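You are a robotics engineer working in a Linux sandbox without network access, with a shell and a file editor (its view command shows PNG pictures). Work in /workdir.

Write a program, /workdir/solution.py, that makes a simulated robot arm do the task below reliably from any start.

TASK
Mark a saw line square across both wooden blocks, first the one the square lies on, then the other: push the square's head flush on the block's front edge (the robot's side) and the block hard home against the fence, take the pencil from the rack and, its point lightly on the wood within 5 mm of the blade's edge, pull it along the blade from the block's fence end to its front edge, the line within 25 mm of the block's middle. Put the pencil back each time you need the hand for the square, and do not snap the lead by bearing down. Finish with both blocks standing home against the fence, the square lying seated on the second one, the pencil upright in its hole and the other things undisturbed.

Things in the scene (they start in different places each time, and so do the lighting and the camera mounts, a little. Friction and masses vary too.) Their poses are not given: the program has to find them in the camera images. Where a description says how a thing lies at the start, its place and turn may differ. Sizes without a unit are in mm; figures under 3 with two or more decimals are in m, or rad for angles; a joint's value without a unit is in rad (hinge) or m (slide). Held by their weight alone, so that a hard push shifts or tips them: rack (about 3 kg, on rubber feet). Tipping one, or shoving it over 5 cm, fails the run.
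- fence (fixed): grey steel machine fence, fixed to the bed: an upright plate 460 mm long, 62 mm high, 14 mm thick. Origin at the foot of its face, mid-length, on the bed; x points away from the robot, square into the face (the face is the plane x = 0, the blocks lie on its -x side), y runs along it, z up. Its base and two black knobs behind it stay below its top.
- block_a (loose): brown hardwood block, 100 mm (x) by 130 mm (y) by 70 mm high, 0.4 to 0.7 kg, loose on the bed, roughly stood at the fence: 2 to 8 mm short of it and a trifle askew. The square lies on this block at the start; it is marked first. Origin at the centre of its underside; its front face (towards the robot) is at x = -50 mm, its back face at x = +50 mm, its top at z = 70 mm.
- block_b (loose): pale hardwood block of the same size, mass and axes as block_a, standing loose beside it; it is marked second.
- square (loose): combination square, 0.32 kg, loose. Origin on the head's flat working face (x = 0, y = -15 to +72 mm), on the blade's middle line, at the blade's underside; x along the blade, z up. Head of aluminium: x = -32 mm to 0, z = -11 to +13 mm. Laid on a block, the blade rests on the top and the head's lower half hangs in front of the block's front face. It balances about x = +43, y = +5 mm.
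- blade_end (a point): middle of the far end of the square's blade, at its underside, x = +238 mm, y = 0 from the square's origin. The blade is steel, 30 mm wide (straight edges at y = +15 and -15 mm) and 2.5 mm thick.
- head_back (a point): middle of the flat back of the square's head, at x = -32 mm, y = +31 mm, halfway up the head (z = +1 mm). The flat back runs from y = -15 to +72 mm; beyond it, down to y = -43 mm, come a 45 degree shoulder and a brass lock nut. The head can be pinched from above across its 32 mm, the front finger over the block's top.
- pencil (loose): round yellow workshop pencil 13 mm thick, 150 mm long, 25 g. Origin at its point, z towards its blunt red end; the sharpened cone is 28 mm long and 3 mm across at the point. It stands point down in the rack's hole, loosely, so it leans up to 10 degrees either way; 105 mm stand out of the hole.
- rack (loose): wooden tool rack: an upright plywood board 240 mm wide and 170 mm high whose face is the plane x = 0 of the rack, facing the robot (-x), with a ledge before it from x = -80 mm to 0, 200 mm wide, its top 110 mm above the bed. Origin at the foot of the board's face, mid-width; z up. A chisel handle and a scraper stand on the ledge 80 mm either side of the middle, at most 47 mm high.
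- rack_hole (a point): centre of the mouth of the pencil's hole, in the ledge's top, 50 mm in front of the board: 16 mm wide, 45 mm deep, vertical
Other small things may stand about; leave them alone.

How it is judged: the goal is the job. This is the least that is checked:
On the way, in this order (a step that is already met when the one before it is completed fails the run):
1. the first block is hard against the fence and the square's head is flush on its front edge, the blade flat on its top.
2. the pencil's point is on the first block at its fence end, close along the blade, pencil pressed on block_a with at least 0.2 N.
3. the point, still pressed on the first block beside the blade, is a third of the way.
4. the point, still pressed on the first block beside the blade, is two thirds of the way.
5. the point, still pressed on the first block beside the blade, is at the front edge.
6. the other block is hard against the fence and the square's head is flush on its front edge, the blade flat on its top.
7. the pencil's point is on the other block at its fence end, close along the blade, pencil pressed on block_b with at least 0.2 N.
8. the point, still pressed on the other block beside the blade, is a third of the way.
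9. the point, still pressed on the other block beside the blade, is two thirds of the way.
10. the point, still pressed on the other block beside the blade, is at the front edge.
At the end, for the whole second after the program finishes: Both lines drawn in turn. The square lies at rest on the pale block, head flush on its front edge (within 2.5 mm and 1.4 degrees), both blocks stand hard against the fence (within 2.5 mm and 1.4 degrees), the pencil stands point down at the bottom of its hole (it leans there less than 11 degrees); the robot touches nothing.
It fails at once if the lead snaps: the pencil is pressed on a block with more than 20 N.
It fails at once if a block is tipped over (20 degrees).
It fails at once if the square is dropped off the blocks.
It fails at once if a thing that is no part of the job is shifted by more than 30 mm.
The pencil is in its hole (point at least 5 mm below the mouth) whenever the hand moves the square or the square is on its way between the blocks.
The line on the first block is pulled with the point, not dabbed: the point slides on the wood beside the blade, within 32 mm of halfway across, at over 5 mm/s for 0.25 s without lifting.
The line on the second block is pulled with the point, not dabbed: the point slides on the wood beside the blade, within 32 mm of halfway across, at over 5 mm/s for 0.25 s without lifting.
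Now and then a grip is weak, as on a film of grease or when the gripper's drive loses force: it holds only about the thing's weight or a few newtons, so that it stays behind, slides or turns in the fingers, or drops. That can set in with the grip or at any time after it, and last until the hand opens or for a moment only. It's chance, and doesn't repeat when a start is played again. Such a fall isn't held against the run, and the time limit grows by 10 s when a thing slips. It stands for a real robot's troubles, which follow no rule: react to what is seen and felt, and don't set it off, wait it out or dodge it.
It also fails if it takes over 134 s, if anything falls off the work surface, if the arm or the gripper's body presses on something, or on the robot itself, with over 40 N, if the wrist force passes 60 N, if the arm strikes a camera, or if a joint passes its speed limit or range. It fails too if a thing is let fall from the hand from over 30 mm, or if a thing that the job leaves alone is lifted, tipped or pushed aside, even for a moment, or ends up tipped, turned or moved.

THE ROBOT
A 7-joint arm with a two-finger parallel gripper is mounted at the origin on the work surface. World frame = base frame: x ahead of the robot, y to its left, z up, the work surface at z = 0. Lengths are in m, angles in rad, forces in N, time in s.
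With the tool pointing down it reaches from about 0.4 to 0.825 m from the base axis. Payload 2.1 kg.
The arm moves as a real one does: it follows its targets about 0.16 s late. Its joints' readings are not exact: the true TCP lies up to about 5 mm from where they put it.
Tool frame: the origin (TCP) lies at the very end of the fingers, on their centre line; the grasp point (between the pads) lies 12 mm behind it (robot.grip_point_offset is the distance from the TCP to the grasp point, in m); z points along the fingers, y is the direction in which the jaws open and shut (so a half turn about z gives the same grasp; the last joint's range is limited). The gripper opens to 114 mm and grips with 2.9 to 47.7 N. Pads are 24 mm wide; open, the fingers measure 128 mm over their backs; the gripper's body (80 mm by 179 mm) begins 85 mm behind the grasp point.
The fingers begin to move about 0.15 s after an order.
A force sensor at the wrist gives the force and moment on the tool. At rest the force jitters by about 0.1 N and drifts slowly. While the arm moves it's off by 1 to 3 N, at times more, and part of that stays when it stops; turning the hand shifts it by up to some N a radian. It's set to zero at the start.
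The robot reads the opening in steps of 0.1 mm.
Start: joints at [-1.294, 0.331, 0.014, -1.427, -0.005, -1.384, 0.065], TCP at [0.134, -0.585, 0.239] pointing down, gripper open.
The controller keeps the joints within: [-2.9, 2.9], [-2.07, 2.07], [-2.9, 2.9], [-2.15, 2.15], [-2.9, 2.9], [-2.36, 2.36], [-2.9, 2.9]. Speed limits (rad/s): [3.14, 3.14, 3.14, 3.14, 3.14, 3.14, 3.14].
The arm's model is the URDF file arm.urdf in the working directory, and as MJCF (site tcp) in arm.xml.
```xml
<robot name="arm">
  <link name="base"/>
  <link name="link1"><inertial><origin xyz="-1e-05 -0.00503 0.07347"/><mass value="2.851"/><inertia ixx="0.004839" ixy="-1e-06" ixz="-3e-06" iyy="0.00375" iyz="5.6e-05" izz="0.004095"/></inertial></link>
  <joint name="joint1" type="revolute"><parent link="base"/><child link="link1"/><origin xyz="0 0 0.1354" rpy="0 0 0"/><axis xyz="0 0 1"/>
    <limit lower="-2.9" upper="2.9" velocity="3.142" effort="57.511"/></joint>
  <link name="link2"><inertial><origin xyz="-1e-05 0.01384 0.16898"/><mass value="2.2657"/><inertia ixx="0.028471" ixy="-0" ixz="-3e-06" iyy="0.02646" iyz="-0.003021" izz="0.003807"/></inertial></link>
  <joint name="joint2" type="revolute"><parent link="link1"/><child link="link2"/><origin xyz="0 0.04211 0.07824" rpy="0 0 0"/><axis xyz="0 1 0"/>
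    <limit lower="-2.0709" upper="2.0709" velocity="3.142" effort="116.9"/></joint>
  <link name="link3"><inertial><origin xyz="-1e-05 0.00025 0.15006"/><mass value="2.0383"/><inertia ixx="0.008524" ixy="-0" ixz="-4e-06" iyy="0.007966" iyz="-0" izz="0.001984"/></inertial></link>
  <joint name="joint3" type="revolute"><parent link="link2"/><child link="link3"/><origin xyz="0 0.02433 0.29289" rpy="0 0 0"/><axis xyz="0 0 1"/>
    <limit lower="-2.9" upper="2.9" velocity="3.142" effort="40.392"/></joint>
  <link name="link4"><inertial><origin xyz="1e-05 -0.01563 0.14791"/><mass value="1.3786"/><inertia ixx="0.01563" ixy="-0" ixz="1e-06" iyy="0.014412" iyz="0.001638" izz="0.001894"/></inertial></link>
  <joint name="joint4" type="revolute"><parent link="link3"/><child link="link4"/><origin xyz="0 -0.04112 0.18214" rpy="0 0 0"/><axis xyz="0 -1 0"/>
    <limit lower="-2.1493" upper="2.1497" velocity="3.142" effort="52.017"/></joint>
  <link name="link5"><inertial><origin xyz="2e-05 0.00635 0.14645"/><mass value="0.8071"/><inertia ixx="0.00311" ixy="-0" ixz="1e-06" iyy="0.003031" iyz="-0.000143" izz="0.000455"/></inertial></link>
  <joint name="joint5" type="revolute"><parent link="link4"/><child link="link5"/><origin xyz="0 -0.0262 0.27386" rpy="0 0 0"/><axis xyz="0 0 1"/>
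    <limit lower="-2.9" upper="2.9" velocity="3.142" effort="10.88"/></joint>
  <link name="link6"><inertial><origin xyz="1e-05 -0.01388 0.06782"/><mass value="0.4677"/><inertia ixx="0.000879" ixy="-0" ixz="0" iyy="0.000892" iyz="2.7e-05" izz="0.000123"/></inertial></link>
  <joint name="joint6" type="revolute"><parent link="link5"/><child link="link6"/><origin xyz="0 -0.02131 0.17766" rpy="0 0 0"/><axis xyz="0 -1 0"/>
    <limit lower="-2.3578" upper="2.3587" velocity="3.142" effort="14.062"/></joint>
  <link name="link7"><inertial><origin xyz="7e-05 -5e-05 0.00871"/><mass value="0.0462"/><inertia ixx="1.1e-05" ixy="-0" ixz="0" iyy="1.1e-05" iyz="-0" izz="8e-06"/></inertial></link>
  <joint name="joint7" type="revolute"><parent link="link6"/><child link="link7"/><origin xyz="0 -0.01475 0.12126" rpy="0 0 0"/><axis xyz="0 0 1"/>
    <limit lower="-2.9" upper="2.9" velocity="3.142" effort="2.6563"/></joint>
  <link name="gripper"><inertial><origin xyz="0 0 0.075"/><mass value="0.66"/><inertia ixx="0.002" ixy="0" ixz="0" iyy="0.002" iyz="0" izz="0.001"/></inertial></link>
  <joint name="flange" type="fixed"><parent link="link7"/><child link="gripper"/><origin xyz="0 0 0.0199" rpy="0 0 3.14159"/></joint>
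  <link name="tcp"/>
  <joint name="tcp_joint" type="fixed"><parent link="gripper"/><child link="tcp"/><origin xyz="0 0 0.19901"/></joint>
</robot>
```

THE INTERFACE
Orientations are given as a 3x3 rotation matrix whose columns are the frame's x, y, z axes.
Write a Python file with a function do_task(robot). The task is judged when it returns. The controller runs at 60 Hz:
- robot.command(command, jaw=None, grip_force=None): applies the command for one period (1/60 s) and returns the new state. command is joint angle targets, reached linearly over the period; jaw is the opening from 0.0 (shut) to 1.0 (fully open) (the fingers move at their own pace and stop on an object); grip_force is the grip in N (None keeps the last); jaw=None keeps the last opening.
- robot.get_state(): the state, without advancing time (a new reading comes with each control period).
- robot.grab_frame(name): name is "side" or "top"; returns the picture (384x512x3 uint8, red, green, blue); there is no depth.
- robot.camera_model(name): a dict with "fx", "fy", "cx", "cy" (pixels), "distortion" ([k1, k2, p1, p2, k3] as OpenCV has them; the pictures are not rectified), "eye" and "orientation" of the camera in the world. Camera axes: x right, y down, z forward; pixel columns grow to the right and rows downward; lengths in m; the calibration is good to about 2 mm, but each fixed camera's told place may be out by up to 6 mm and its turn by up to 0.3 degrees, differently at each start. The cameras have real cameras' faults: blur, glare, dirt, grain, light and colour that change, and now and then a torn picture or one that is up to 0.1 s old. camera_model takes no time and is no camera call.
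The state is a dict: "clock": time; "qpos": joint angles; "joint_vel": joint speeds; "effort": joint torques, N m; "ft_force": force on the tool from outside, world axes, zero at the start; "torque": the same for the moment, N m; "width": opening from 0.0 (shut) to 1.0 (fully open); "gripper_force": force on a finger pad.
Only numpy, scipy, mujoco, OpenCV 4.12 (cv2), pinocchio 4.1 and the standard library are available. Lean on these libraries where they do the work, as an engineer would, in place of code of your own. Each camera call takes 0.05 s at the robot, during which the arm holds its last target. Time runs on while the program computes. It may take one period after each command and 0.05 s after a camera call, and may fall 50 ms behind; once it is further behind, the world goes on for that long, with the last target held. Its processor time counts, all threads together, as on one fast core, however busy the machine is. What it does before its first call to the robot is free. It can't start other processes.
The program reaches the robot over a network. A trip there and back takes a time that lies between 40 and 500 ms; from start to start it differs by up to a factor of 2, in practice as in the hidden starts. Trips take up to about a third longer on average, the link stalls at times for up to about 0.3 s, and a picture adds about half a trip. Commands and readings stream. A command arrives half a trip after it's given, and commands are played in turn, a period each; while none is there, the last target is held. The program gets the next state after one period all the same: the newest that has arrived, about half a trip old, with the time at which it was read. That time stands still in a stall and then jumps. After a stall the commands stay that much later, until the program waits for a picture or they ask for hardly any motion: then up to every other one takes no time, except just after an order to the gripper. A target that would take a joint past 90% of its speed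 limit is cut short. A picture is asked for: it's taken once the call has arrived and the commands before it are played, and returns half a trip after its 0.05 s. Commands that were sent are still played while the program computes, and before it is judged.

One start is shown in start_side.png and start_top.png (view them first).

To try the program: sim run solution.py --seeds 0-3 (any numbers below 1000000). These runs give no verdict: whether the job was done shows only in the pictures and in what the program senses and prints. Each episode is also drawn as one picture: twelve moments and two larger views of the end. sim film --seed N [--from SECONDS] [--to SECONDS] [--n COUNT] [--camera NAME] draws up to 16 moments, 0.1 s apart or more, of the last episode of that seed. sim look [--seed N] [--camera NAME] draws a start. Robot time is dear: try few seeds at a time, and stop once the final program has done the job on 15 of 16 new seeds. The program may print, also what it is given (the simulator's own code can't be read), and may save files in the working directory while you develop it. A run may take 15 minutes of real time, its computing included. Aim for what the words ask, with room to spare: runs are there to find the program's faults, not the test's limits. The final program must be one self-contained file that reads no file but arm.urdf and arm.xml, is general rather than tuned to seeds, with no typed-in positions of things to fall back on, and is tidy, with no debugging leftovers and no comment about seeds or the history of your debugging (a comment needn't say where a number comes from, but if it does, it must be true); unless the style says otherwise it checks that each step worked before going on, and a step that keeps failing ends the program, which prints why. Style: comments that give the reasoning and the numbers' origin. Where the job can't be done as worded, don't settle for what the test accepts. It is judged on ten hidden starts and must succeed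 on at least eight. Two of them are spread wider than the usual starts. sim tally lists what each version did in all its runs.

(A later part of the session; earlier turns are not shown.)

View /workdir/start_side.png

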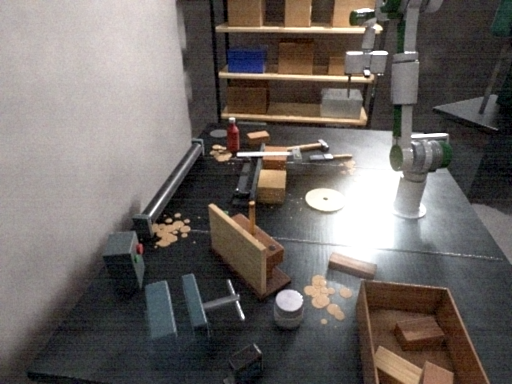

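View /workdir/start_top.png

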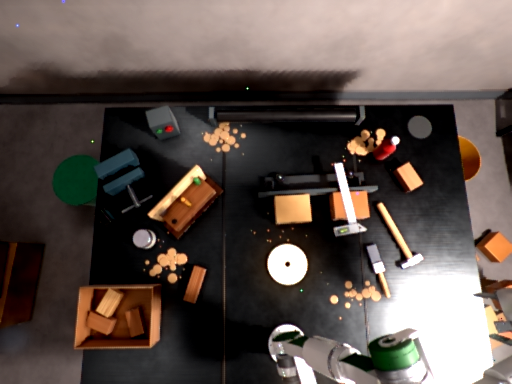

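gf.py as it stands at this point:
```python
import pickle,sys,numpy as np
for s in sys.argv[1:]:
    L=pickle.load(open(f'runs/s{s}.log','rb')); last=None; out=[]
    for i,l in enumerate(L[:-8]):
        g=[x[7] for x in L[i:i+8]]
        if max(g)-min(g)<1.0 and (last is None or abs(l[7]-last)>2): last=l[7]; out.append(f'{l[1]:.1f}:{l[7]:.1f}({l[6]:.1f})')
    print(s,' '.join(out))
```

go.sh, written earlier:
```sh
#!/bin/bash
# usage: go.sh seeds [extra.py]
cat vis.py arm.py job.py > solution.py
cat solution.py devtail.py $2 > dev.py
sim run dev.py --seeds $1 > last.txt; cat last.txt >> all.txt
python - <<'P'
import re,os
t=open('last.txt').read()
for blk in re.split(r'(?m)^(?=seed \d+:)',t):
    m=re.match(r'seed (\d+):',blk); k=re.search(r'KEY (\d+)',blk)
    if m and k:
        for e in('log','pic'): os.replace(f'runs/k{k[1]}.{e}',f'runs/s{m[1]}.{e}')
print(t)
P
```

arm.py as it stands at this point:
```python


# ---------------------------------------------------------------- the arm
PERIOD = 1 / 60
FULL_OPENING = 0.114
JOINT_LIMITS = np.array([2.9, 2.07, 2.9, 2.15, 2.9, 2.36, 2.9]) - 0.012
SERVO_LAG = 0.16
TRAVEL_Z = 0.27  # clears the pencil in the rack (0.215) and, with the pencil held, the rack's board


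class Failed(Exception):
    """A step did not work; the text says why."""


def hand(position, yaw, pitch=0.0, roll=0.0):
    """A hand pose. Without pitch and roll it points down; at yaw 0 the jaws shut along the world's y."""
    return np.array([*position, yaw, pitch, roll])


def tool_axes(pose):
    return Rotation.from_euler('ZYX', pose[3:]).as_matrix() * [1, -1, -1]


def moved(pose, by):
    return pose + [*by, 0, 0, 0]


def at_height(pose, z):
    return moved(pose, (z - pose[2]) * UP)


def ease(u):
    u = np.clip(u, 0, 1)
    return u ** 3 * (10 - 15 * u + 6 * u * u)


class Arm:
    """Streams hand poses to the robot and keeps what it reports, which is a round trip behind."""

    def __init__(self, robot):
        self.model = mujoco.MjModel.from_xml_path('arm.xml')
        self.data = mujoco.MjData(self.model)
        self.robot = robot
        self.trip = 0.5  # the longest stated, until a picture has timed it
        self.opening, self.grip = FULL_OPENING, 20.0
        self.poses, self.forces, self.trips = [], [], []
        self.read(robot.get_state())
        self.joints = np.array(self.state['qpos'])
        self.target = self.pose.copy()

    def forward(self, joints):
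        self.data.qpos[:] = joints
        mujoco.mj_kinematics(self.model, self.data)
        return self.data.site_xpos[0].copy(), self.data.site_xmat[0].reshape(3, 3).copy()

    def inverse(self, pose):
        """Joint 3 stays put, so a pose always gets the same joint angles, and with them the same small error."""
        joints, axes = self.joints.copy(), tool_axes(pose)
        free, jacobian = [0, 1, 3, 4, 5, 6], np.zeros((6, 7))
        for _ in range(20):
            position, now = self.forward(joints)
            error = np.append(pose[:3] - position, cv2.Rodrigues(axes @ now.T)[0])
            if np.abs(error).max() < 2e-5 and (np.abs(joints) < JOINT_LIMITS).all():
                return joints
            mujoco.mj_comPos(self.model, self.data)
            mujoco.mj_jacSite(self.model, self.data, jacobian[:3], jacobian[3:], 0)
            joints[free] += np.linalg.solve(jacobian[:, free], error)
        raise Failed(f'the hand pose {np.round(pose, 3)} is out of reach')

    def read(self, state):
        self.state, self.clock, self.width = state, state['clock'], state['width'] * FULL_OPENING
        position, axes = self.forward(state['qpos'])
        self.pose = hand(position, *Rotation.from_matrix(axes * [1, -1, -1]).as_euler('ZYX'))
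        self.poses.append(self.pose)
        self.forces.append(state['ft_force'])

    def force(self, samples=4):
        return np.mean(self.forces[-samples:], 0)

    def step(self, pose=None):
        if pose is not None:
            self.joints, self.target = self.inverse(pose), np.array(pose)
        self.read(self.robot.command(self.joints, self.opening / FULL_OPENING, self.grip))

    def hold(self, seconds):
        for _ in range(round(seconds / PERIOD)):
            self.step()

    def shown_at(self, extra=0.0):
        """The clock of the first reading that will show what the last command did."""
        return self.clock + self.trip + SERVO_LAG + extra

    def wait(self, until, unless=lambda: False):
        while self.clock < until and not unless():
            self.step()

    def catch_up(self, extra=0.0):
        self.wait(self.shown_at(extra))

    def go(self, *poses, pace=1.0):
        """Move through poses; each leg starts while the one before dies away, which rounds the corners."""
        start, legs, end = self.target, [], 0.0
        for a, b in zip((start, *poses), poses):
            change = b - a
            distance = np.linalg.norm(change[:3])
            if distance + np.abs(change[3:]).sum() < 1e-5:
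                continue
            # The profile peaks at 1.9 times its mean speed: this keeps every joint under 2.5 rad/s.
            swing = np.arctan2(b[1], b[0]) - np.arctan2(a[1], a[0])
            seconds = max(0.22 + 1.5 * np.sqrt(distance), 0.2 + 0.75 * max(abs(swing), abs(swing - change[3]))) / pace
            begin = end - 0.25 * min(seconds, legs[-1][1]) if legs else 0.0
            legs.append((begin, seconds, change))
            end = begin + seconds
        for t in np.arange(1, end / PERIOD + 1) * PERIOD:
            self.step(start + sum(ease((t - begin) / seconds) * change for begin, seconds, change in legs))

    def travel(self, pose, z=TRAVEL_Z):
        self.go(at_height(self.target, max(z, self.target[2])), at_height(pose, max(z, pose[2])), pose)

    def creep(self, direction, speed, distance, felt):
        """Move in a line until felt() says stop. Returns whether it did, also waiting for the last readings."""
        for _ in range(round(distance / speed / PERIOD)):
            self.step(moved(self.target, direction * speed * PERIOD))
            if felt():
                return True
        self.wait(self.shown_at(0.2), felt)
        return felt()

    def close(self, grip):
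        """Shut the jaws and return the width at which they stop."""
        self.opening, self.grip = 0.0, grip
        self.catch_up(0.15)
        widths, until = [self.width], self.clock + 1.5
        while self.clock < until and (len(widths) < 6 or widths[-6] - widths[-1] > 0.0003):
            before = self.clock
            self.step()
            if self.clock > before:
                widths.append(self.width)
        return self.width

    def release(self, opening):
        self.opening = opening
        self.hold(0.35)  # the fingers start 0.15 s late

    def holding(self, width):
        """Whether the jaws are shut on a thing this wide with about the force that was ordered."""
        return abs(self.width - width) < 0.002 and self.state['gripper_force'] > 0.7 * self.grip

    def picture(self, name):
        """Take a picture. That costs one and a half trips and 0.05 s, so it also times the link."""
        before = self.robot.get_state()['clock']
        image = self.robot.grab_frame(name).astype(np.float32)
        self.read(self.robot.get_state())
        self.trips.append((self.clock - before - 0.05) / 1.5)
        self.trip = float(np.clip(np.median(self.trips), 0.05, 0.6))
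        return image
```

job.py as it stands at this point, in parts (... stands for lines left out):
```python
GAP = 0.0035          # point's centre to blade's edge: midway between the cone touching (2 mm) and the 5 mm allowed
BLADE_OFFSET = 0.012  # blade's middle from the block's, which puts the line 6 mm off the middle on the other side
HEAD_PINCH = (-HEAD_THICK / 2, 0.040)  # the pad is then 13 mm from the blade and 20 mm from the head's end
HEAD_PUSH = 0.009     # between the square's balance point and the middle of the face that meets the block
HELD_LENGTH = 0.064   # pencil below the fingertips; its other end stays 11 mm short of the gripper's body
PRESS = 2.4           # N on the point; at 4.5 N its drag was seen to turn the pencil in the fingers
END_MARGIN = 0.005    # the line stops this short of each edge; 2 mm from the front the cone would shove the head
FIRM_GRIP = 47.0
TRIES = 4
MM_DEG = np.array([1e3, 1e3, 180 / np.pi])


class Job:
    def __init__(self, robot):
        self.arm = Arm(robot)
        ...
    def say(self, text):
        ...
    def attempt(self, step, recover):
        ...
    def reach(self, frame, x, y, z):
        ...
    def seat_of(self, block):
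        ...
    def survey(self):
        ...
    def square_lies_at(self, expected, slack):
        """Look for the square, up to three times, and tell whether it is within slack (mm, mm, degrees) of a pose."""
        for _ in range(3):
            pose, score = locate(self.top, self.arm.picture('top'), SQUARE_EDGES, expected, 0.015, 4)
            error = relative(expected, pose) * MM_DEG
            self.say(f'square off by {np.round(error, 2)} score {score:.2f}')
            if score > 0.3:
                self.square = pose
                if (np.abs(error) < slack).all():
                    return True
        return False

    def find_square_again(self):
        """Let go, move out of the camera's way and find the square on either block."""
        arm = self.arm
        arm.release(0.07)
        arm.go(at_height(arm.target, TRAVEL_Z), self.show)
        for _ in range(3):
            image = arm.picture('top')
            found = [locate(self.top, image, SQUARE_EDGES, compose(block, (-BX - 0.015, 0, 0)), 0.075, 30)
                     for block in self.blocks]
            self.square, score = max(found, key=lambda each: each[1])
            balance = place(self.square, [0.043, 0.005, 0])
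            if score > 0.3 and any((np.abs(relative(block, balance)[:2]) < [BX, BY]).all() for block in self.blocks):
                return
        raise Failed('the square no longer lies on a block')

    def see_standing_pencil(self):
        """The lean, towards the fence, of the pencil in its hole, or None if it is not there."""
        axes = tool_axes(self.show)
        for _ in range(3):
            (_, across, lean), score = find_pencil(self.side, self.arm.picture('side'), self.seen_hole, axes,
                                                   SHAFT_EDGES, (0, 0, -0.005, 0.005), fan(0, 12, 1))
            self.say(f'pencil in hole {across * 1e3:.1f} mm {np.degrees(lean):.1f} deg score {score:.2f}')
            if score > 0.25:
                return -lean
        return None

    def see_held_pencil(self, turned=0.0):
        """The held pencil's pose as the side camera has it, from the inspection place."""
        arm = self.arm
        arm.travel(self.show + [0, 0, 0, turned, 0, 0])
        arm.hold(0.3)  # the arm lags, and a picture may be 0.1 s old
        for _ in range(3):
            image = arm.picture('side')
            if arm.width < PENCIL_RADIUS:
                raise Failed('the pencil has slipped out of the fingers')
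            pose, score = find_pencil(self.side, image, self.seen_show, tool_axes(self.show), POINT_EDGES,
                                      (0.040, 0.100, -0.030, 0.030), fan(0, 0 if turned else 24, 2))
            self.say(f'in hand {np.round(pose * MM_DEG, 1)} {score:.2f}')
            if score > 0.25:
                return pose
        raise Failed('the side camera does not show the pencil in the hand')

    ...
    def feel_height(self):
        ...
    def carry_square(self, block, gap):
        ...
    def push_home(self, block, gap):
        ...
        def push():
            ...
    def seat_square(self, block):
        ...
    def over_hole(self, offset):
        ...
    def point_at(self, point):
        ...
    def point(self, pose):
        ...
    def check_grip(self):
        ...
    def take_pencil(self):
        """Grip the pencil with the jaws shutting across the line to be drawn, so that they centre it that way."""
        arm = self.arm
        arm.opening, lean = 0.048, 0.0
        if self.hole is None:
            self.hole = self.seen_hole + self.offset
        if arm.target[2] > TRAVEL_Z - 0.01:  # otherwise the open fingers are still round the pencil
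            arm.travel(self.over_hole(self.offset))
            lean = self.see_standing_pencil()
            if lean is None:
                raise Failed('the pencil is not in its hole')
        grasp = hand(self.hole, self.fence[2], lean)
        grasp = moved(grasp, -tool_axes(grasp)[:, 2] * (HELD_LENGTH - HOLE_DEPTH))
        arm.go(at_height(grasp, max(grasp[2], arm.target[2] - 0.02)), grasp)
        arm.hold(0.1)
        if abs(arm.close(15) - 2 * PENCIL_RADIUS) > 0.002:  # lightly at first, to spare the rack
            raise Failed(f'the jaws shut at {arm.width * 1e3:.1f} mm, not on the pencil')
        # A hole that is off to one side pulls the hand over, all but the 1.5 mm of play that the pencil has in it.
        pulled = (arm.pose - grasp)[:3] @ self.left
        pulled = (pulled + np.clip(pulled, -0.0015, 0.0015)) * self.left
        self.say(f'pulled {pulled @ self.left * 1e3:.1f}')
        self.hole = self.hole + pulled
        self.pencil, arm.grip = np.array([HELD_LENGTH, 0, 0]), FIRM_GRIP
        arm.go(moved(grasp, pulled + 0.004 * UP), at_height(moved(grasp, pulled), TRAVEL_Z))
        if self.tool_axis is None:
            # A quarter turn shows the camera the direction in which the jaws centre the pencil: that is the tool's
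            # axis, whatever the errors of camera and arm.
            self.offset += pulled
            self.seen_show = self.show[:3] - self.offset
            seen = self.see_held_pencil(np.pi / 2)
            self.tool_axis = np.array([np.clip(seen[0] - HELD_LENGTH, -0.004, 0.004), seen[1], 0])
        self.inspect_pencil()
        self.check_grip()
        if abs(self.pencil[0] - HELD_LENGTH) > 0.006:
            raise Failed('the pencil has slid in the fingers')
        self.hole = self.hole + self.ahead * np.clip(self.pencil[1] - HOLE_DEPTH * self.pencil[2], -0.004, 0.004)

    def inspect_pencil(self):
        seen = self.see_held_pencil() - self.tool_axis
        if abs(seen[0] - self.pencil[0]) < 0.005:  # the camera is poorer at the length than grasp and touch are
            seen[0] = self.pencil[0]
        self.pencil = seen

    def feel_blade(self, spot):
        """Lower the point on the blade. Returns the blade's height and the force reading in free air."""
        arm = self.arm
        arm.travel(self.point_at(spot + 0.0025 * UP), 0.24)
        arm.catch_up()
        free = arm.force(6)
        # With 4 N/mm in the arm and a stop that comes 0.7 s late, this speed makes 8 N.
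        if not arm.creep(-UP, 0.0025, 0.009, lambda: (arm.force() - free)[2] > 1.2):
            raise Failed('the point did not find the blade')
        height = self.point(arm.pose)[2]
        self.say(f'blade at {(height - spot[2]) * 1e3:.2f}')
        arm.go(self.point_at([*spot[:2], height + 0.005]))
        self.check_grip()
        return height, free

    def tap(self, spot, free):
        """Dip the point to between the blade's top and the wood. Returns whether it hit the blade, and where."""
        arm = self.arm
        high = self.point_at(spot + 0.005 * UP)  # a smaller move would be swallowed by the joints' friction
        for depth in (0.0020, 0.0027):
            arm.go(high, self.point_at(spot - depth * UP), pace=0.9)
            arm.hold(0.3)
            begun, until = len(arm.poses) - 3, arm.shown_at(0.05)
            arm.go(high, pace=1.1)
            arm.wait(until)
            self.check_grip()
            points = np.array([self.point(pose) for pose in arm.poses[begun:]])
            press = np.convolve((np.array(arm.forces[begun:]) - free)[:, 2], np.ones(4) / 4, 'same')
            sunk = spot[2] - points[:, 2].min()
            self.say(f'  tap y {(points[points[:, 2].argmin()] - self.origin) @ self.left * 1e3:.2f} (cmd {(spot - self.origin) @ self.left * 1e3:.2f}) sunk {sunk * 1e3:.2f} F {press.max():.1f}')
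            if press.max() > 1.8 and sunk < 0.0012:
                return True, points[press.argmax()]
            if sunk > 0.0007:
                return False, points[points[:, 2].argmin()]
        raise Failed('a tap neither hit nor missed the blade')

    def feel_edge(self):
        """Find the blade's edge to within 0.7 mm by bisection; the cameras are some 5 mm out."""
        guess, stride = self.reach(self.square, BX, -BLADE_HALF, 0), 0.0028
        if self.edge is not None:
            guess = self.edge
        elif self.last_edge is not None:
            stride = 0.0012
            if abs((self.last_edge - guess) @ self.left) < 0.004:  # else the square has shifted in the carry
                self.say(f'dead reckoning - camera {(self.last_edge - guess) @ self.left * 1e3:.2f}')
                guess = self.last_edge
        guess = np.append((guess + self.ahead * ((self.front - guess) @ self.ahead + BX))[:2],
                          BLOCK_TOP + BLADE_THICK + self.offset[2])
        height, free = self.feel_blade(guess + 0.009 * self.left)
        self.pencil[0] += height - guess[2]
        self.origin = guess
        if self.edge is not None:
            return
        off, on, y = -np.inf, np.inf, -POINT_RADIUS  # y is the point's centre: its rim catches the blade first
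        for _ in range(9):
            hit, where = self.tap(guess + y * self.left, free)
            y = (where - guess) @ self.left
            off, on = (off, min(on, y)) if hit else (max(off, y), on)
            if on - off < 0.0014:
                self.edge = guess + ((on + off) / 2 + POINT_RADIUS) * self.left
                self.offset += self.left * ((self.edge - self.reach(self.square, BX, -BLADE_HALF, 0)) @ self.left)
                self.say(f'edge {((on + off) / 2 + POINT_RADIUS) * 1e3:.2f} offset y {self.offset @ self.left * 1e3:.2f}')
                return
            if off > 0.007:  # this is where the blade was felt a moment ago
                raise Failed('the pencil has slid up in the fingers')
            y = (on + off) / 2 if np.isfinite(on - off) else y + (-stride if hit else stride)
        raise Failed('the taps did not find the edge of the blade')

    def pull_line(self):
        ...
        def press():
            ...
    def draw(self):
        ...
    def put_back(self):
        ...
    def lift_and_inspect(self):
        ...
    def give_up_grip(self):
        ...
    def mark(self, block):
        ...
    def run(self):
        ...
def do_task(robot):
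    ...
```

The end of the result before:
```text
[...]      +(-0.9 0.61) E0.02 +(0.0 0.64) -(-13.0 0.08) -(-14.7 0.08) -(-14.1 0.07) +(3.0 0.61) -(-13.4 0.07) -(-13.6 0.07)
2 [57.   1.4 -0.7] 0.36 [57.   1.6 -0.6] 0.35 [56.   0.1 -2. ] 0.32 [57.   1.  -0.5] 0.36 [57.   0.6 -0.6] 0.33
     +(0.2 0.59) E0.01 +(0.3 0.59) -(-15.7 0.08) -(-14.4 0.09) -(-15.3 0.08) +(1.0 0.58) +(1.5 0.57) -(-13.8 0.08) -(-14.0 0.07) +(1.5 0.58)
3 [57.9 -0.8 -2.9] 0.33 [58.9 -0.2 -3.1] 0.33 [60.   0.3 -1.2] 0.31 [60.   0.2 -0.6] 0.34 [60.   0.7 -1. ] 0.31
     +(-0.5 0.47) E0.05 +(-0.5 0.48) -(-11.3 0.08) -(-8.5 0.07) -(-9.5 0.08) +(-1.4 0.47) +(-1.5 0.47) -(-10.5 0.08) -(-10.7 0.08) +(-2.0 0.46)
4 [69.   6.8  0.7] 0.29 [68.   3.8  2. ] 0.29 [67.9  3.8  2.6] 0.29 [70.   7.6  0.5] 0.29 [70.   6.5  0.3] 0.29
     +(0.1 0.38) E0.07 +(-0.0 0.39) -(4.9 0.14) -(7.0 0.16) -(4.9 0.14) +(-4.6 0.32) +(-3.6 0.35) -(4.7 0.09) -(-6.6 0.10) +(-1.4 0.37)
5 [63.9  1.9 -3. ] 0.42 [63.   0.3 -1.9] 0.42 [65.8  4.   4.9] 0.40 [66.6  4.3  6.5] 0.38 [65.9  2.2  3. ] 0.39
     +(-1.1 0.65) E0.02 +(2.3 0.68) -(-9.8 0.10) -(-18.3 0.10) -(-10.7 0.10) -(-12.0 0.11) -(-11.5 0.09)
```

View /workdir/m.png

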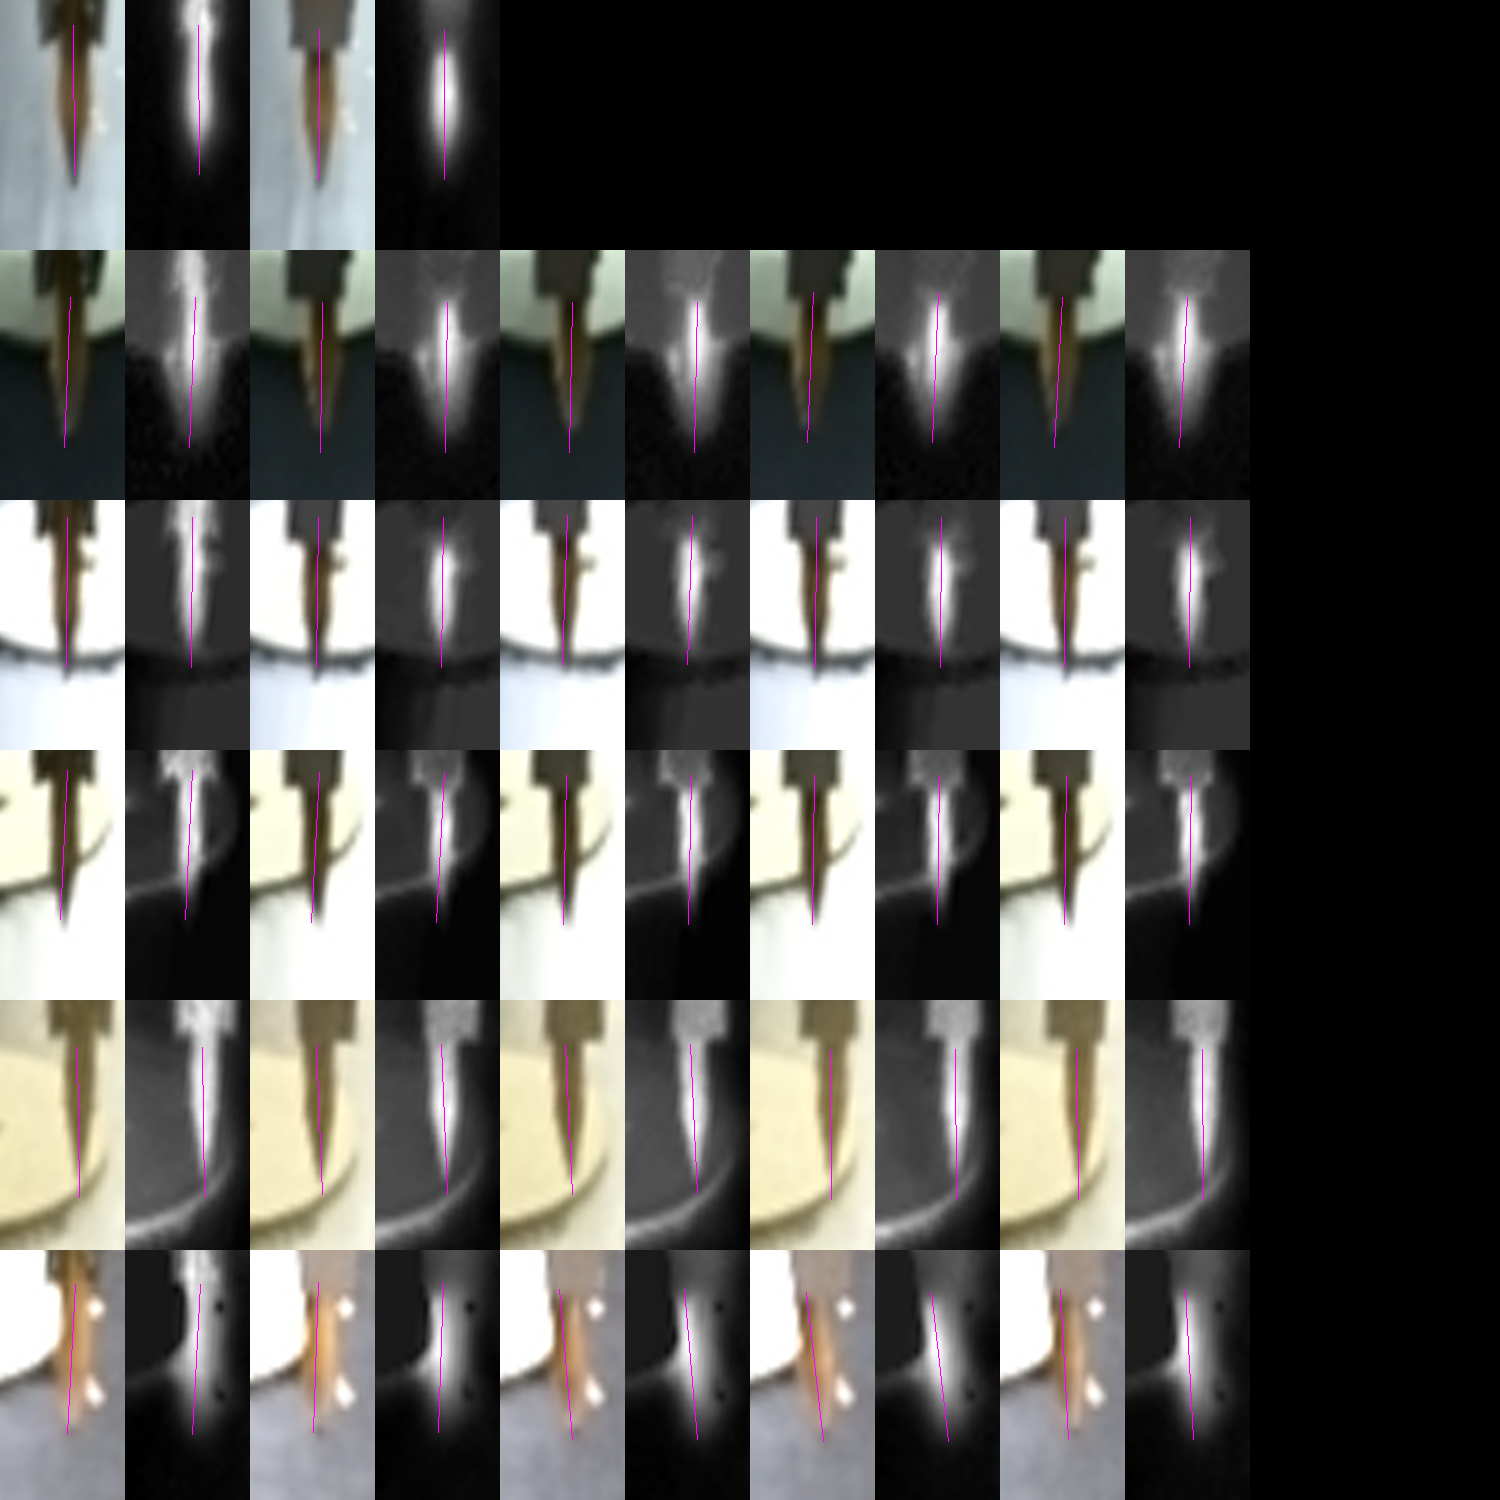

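```bash
cd /workdir; python - <<'E'
s=open('arm.py').read()
s=s.replace('''        return self.data.site_xpos[0].copy(), self.data.site_xmat[0].reshape(3, 3).copy()
''','''        return self.data.site_xpos[0].copy(), self.data.site_xmat[0].reshape(3, 3).copy()

    def pose_of(self, joints):
        position, axes = self.forward(joints)
        return hand(position, *Rotation.from_matrix(axes * [1, -1, -1]).as_euler('ZYX'))
''').replace('''        position, axes = self.forward(state['qpos'])
        self.pose = hand(position, *Rotation.from_matrix(axes * [1, -1, -1]).as_euler('ZYX'))
''','''        self.pose = self.pose_of(state['qpos'])
''').replace('''    def travel(''','''    def go_joints(self, joints, seconds):
        start = self.joints
        for t in np.arange(1, seconds / PERIOD + 1) * PERIOD:
            self.joints = start + ease(t / seconds) * (joints - start)
            self.step()
        self.target = self.pose_of(joints)

    def travel(''')
open('arm.py','w').write(s)
s=open('job.py').read()
a=s.index("        axes = tool_axes(self.show)\n        for _ in range(3):"); b=s.index("    def see_held_pencil")
s=s[:a]+'''        for _ in range(3):
            lean, score = find_standing_pencil(self.side, self.arm.picture('side'), self.seen_hole,
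                                               tool_axes(self.show))
            self.say(f'pencil in hole {np.degrees(lean):.1f} deg score {score:.2f}')
            if score > 0.23:  # seen: 0.32 or more with the pencil, 0.16 or less without
                return -lean
        return None

'''+s[b:]
s=s.replace('''find_pencil(self.side, image, self.seen_show, tool_axes(self.show), POINT_EDGES,
                                      (0.040, 0.100, -0.030, 0.030), fan(0, 0 if turned else 24, 2))''','''find_held_pencil(self.side, image, self.seen_show, tool_axes(self.show))''').replace("            if score > 0.25:\n                return pose","            if score > 0.12:  # seen: 0.29 or more with the pencil, 0.07 or less without\n                return pose")
s=s.replace("np.array([np.clip(seen[0] - HELD_LENGTH, -0.004, 0.004), seen[1], 0])","np.array([np.clip(seen[0] - HELD_LENGTH, -0.008, 0.008), *seen[1:]])")
s=s.replace("abs(self.pencil[0] - HELD_LENGTH) > 0.006","self.pencil[0] > HELD_LENGTH + 0.006").replace("abs(seen[0] - self.pencil[0]) < 0.005","abs(seen[0] - self.pencil[0]) < 0.006")
a=s.index("        arm.go(self.point_at([*spot[:2], height + 0.005]))"); b=s.index("    def feel_edge")
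s=s[:a]+'''        return height, free

    def swing_point(self, joints, point):
        """Joint angles that bring the point to another's height and place across the blade by joints 1 and 2 alone.

        Joints that reverse stick for different times, which throws the point 2 mm about. One at a time, they can't.
        """
        now = self.point(self.arm.pose_of(joints))
        axis = turn('z', joints[0])[:, 1]
        rates = np.c_[np.cross(UP, now), np.cross(axis, now - SHOULDER_Z * UP)]
        across = np.array([self.left, UP])
        return joints + np.pad(np.linalg.solve(across @ rates, across @ (point - now)), (0, 5))

    def tap(self, spot, free):
        """Dip the point to between the blade's top and the wood. Returns whether it hit the blade, and where."""
        arm = self.arm
        for depth in (0.0017, 0.0024):
            low = self.swing_point(arm.joints, spot - depth * UP)
            high = low - np.eye(7)[1] * 0.012  # 7 mm; a much smaller move would be swallowed by the joint's friction
            arm.go_joints(high, 0.3 if abs(high[0] - arm.joints[0]) < 0.008 else 0.5)
            arm.go_joints(low, 0.4)
            arm.hold(0.25)
            begun, until = len(arm.poses) - 3, arm.shown_at(0.05)
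            arm.go_joints(high, 0.3)
            arm.wait(until)
            self.check_grip()
            points = np.array([self.point(pose) for pose in arm.poses[begun:]])
            press = np.convolve((np.array(arm.forces[begun:]) - free)[:, 2], np.ones(4) / 4, 'same')
            sunk = spot[2] - points[:, 2].min()
            self.say(f'  tap y {(points[points[:, 2].argmin()] - self.origin) @ self.left * 1e3:.2f} (cmd {(spot - self.origin) @ self.left * 1e3:.2f}) sunk {sunk * 1e3:.2f} F {press.max():.1f}')
            if press.max() > 1.8 and sunk < 0.0012:
                return True, points[press.argmax()]
            if sunk > 0.0007:
                return False, points[points[:, 2].argmin()]
        raise Failed('a tap neither hit nor missed the blade')

'''+s[b:]
s=s.replace('''        self.origin = guess
''','''        self.origin = guess
        self.arm.go_joints(self.arm.joints - np.eye(7)[1] * 0.012, 0.3)
        self.check_grip()
''').replace("guess = self.last_edge\n","guess = (guess + self.last_edge) / 2\n").replace("stride = 0.0012","stride = 0.0013").replace("< 0.004:  # else","< 0.006:  # else")
s=s.replace("FIRM_GRIP = 47.0","FIRM_GRIP = 47.0\nSHOULDER_Z = 0.2136   # height of joint 2's axis, from the URDF")
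s=s.replace("arm.creep(-UP, 0.0025, 0.009,","arm.creep(-UP, 0.0025, 0.015,")
open('job.py','w').write(s)
E
./go.sh 5-8; python gf.py 5 6 7 8
```

```text
seed 5: ran (98.27 s, 0.63 s of it while the program computed)
  peaks (forces smoothed over 0.04 s; joint_speed as a share of its limit): {'wrist_N': 18.99, 'joint_speed': 0.88}
  printed:
       0.3 s  scores [0.74 0.79 0.64 0.62]
       0.9 s  scores [0.74 0.79 0.64 0.62]
       8.6 s  weight 3.65
      14.1 s  pushed 30.6 mm, last 0.3, [-17.9  -1.8   4.1]
      16.8 s  square off by [-1.64 -3.05  0.4 ] score 0.79
      16.8 s  offset [ 4.9 -0.2  3.3]
      17.3 s  pencil in hole 1.9 deg score 0.68
      19.3 s  pulled 1.0
      22.4 s  in hand [66.9  2.8 -2.9] 0.39
      24.6 s  in hand [64.5 -2.3 -6.8] 0.42
      28.2 s  blade at -0.28
      30.1 s    tap y -2.55 (cmd -1.50) sunk 1.82 F 0.9
      31.6 s    tap y 0.66 (cmd 0.25) sunk 0.36 F 3.9
      33.0 s    tap y -1.43 (cmd -0.95) sunk 0.93 F 2.1
      34.4 s    tap y -1.89 (cmd -1.65) sunk 1.62 F 1.1
      34.4 s  edge 0.18 offset y 1.15
      37.2 s  touch [0.38 0.09 0.1 ] mm
      42.1 s  line pulled with 1.0 to 3.4 N, straying 1.2 mm; level -0.32
      44.4 s  in hand [65.7 -1.2 -5.8] 0.42
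      44.9 s  square off by [-0.01 -0.02  0.01] score 0.80
      49.6 s  pencil in hole 2.5 deg score 0.67
      49.6 s  first block marked
      53.7 s  weight 1.97
      54.0 s  trying again, because the hand does not carry the square
      61.0 s  weight 2.73
      66.4 s  pushed 20.0 mm, last 0.1, [-17.2   1.5   2.1]
      69.1 s  square off by [-1.63  3.54  0.17] score 0.59
      69.1 s  offset [5.9 0.9 3.3]
      69.6 s  pencil in hole 2.8 deg score 0.66
      71.6 s  pulled 0.4
      73.9 s  in hand [64.   0.5 -1.6] 0.41
      73.9 s  dead reckoning - camera -2.96
      77.7 s  blade at -0.18
      79.7 s    tap y -2.64 (cmd -1.50) sunk 1.72 F 1.2
      81.2 s    tap y -1.35 (cmd -1.34) sunk 0.64 F 3.3
      81.2 s  edge -0.48 offset y -0.81
      83.9 s  touch [0.32 0.18 0.13] mm
      88.7 s  line pulled with 1.1 to 3.0 N, straying 0.3 mm; level -0.48
      91.3 s  in hand [66.9  0.5 -3. ] 0.43
      91.8 s  square off by [ 0.05 -0.02  0.  ] score 0.61
      96.6 s  pencil in hole -2.0 deg score 0.64
      96.6 s  second block marked
    KEY 3077454
seed 6: stopped at 134.01 s: out of time (134.01 s, 0.38 s of it while the program computed)
  peaks (forces smoothed over 0.04 s; joint_speed as a share of its limit): {'wrist_N': 21.94, 'joint_speed': 0.86}
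  printed:
       0.3 s  scores [0.76 0.78 0.48 0.64]
       0.9 s  scores [0.76 0.78 0.5  0.64]
       8.5 s  weight 3.12
      14.1 s  pushed 28.5 mm, last 0.2, [-18.4   0.3   5.9]
      16.6 s  square off by [-0.37 -1.43  0.08] score 0.81
      16.6 s  offset [ 5.5 -0.1  3.1]
      17.1 s  pencil in hole 1.7 deg score 0.62
      19.1 s  pulled 4.3
      22.3 s  in hand [62.   0.7 -1.2] 0.57
      24.4 s  in hand [62.9 -2.3 -3.3] 0.56
      26.7 s  blade at 3.09
      28.7 s    tap y -2.46 (cmd -1.50) sunk 1.44 F 1.4
      30.1 s    tap y 0.38 (cmd 0.34) sunk 1.45 F 1.4
      31.6 s    tap y 4.09 (cmd 3.18) sunk 1.45 F 1.1
      33.0 s    tap y 7.08 (cmd 6.89) sunk 1.44 F 1.2
      33.0 s  trying again, because the pencil has slid up in the fingers
      35.7 s  in hand [62.8 -2.9 -4.1] 0.56
      40.4 s  pulled 1.2
      42.7 s  in hand [62.9  1.9  3.2] 0.56
      45.0 s  blade at 4.27
      46.9 s    tap y -2.62 (cmd -1.50) sunk 1.33 F 1.5
      48.4 s    tap y 0.19 (cmd 0.18) sunk 1.35 F 1.9
      49.9 s    tap y 3.82 (cmd 2.99) sunk 1.40 F 1.6
      51.3 s    tap y 7.13 (cmd 6.62) sunk 1.37 F 1.4
      51.3 s  trying again, because the pencil has slid up in the fingers
      53.9 s  in hand [63.9  2.4  3.4] 0.57
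      58.7 s  pulled 0.0
      61.0 s  in hand [64.7  0.6 -5.1] 0.55
      64.9 s  blade at -0.63
      66.8 s    tap y -2.06 (cmd -1.50) sunk 0.59 F 5.7
      68.3 s    tap y -4.91 (cmd -4.86) sunk 1.39 F 0.5
      69.7 s    tap y -4.17 (cmd -3.49) sunk 0.96 F 0.5
      71.2 s    tap y -3.90 (cmd -3.12) sunk 1.31 F 2.5
      72.6 s    tap y -2.44 (cmd -2.98) sunk 0.60 F 4.9
      74.1 s    tap y -4.80 (cmd -3.19) sunk 1.35 F 1.5
      75.6 s    tap y -3.97 (cmd -3.19) sunk 1.36 F 1.6
      77.0 s    tap y -3.99 (cmd -3.19) sunk 1.46 F 2.3
      78.5 s    tap y -2.83 (cmd -3.19) sunk 0.68 F 4.8
      78.5 s  edge -1.87 offset y 2.46
      81.2 s  touch [0.44 0.03 0.14] mm
      86.1 s  line pulled with 1.4 to 3.4 N, straying 1.0 mm; level -0.40
      88.5 s  in hand [63.   3.9 -1.7] 0.58
      89.0 s  square off by [ 0.16 -0.32  0.15] score 0.84
      93.9 s  pencil in hole -2.9 deg score 0.60
      93.9 s  first block marked
      97.9 s  weight 3.09
     103.3 s  pushed 15.9 mm, last 0.1, [-17.3   3.4   2.9]
     106.2 s  square off by [-0.04  4.12 -0.02] score 0.62
     106.2 s  offset [4.2 2.4 3.1]
     106.7 s  pencil in hole -2.5 deg score 0.58
     108.8 s  pulled -0.8
     111.0 s  in hand [63.8 -2.8 -3.9] 0.53
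     111.0 s  dead reckoning - camera -3.65
     115.0 s  blade at -0.17
     117.0 s    tap y -2.65 (cmd -1.50) sunk 1.88 F 0.6
     118.4 s    tap y -1.77 (cmd -1.35) sunk 1.16 F 1.0
     119.9 s    tap y -0.78 (cmd -0.47) sunk 0.71 F 3.9
     119.9 s  edge 0.23 offset y 0.86
     122.7 s  touch [ 0.34 -0.06  0.07] mm
     127.5 s  line pulled with 1.3 to 3.2 N, straying 0.4 mm; level -0.40
     130.1 s  in hand [63.  -0.3 -2.2] 0.55
     130.6 s  square off by [ 0.16 -0.17  0.04] score 0.62
seed 7: ran (129.52 s, 0.53 s of it while the program computed)
  peaks (forces smoothed over 0.04 s; joint_speed as a share of its limit): {'wrist_N': 23.11, 'joint_speed': 0.66}
  printed:
       0.3 s  scores [0.76 0.83 0.55 0.74]
       0.9 s  scores [0.76 0.84 0.55 0.74]
       8.5 s  weight 4.11
      14.3 s  pushed 28.0 mm, last 0.1, [-18.5   2.    4. ]
      17.2 s  square off by [ 0.03 -1.82  0.09] score 0.85
      17.2 s  offset [ 4.6 -0.2  3.3]
      17.7 s  pencil in hole -0.8 deg score 0.49
      19.7 s  pulled 1.1
      22.8 s  trying again, because the pencil has slipped out of the fingers
      25.0 s  pencil in hole -0.4 deg score 0.48
      27.0 s  pulled 0.7
      30.2 s  in hand [56.   0.8  0.9] 0.14
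      32.4 s  in hand [54.   2.8  0.9] 0.10
      32.9 s  in hand [55.   2.9  1.4] 0.12
      33.4 s  in hand [55.   2.9  1.5] 0.12
      37.4 s  blade at -0.49
      39.4 s    tap y -2.97 (cmd -1.50) sunk 1.55 F 0.5
      40.8 s    tap y -0.18 (cmd -0.17) sunk 0.34 F 3.3
      42.3 s    tap y -1.45 (cmd -1.57) sunk 0.50 F 3.4
      43.8 s    tap y -2.99 (cmd -2.20) sunk 1.81 F 0.2
      45.3 s    tap y -2.72 (cmd -2.20) sunk 1.33 F 0.8
      45.3 s  edge -0.57 offset y 1.22
      48.1 s  touch [0.36 0.04 0.16] mm
      52.9 s  line pulled with 1.1 to 3.3 N, straying 0.3 mm; level -0.40
      55.6 s  in hand [54.   2.5  0.8] 0.12
      56.1 s  in hand [55.   3.2  1.4] 0.10
      56.5 s  in hand [55.   3.3  1.7] 0.11
      56.5 s  trying again, because the side camera does not show the pencil in the hand
      61.5 s  pulled -0.4
      63.9 s  in hand [54.   0.4 -1.6] 0.16
      68.4 s  blade at -1.61
      71.4 s  touch [ 0.38 -0.11  0.14] mm
      76.3 s  line pulled with 1.2 to 3.2 N, straying 0.9 mm; level -0.41
      79.0 s  in hand [54.   1.3 -1.1] 0.11
      79.4 s  in hand [54.   1.9 -0.4] 0.14
      79.9 s  square off by [-0.16  0.02 -0.02] score 0.87
      84.9 s  pencil in hole -2.7 deg score 0.49
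      84.9 s  first block marked
      89.1 s  weight 2.54
      94.6 s  pushed 19.1 mm, last 0.1, [-18.9  -1.    3.9]
      97.2 s  square off by [ 0.12 -3.35  0.11] score 0.83
      97.2 s  offset [5.8 1.  3.3]
      97.8 s  pencil in hole -2.4 deg score 0.48
      99.8 s  pulled 0.4
     102.2 s  in hand [59.   0.1  0.6] 0.10
     102.7 s  in hand [57.   1.5  1.9] 0.12
     103.2 s  in hand [57.   0.9  1.7] 0.11
     103.2 s  trying again, because the side camera does not show the pencil in the hand
     108.0 s  pulled 0.1
     110.5 s  in hand [54.7  0.4  5.5] 0.11
     110.9 s  in hand [58.7  1.6  5.9] 0.11
     111.4 s  in hand [57.7  1.4  6.1] 0.11
     111.4 s  trying again, because the side camera does not show the pencil in the hand
     116.3 s  pulled -0.0
     118.7 s  in hand [55.7  0.3  5.6] 0.10
     119.2 s  in hand [56.7  1.4  6. ] 0.11
     119.7 s  in hand [57.7  1.3  5.9] 0.11
     119.7 s  trying again, because the side camera does not show the pencil in the hand
     124.5 s  pulled -0.1
     126.9 s  in hand [55.7  0.3  5.4] 0.10
     127.3 s  in hand [58.7  1.5  5.7] 0.11
     127.9 s  in hand [56.7  1.1  5.6] 0.11
    Stopped, because the side camera does not show the pencil in the hand
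    KEY 2945884
seed 8: ran (95.3 s, 0.46 s of it while the program computed)
  peaks (forces smoothed over 0.04 s; joint_speed as a share of its limit): {'wrist_N': 22.01, 'joint_speed': 0.73}
  printed:
       0.3 s  scores [0.76 0.84 0.53 0.62]
       0.8 s  scores [0.76 0.83 0.54 0.62]
       8.1 s  weight 3.19
      13.5 s  pushed 26.2 mm, last 0.1, [-18.2  -0.2   4.8]
      16.1 s  square off by [-0.73 -0.84  0.24] score 0.87
      16.1 s  offset [2.9 0.1 3.2]
      16.5 s  pencil in hole -0.4 deg score 0.49
      18.5 s  pulled 0.6
      21.5 s  in hand [57.   4.4  0.1] 0.30
      23.6 s  in hand [57.   2.8 -0.4] 0.31
      27.4 s  blade at -0.44
      29.3 s    tap y -2.39 (cmd -1.50) sunk 1.84 F 0.5
      30.6 s    tap y -0.11 (cmd 0.41) sunk 1.23 F 0.6
      32.0 s    tap y 2.89 (cmd 2.69) sunk 0.44 F 4.1
      33.4 s    tap y 1.41 (cmd 1.39) sunk 0.48 F 3.8
      34.8 s    tap y -0.16 (cmd 0.67) sunk 1.55 F 1.3
      36.2 s    tap y -0.26 (cmd 0.67) sunk 1.59 F 0.7
      37.6 s    tap y 0.09 (cmd 0.67) sunk 1.25 F 0.9
      37.6 s  edge 2.26 offset y 2.87
      40.4 s  touch [ 0.28 -0.08  0.09] mm
      45.3 s  line pulled with 1.1 to 3.2 N, straying 0.5 mm; level -0.41
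      47.7 s  in hand [57.   3.1  0.2] 0.29
      48.1 s  square off by [-0.14 -0.35  0.13] score 0.88
      53.0 s  pencil in hole -0.8 deg score 0.46
      53.0 s  first block marked
      56.8 s  weight 2.96
      62.2 s  pushed 18.7 mm, last 0.1, [-16.6   0.5   0.3]
      65.0 s  square off by [1.58 1.2  0.34] score 0.72
      65.0 s  offset [3.2 3.  3.2]
      65.3 s  pencil in hole -0.6 deg score 0.44
      67.3 s  pulled 0.2
      69.8 s  in hand [57.   4.3 -2. ] 0.24
      69.8 s  dead reckoning - camera -0.82
      73.7 s  blade at -0.29
      75.6 s    tap y -2.87 (cmd -1.50) sunk 1.72 F 0.6
      77.0 s    tap y -2.14 (cmd -1.57) sunk 1.13 F 0.9
      78.4 s    tap y -1.19 (cmd -0.84) sunk 0.61 F 3.2
      78.4 s  edge -0.16 offset y 2.30
      81.0 s  touch [0.51 0.09 0.2 ] mm
      85.8 s  line pulled with 1.1 to 3.4 N, straying 0.4 mm; level -0.46
      88.5 s  in hand [56.   5.  -0.2] 0.29
      88.8 s  square off by [ 0.1  -0.02  0.  ] score 0.73
      93.7 s  pencil in hole -0.1 deg score 0.44
      93.7 s  second block marked
    KEY 3297450
seed 5 drawn, picture: /workdir/pics/film_34_5.png
seed 6 drawn, picture: /workdir/pics/film_34_6.png
seed 7 drawn, picture: /workdir/pics/film_34_7.png
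seed 8 drawn, picture: /workdir/pics/film_34_8.png
4 run

5 1.5:0.0(114.0) 5.5:5.6(114.0) 5.9:0.4(114.0) 7.5:46.8(31.9) 9.8:0.0(34.8) 12.8:2.2(114.0) 13.4:4.2(114.0) 13.7:6.2(114.0) 13.9:8.3(114.0) 14.8:0.9(114.0) 19.2:15.5(12.7) 19.6:47.2(12.3) 48.5:0.0(13.0) 52.6:47.1(31.8) 54.7:0.0(32.8) 59.9:47.0(31.8) 60.2:22.8(32.0) 60.8:47.0(31.8) 62.7:0.0(34.0) 65.1:2.0(114.0) 65.7:4.2(114.0) 66.0:6.3(114.0) 66.3:8.3(114.0) 67.1:0.6(114.0) 71.5:15.0(12.6) 71.9:47.0(12.1) 95.5:0.0(13.0)
Traceback (most recent call last):
  File "/workdir/gf.py", line 3, in <module>
    L=pickle.load(open(f'runs/s{s}.log','rb')); last=None; out=[]
                  ~~~~^^^^^^^^^^^^^^^^^^^^^^^
FileNotFoundError: [Errno 2] No such file or directory: 'runs/s6.log'
```

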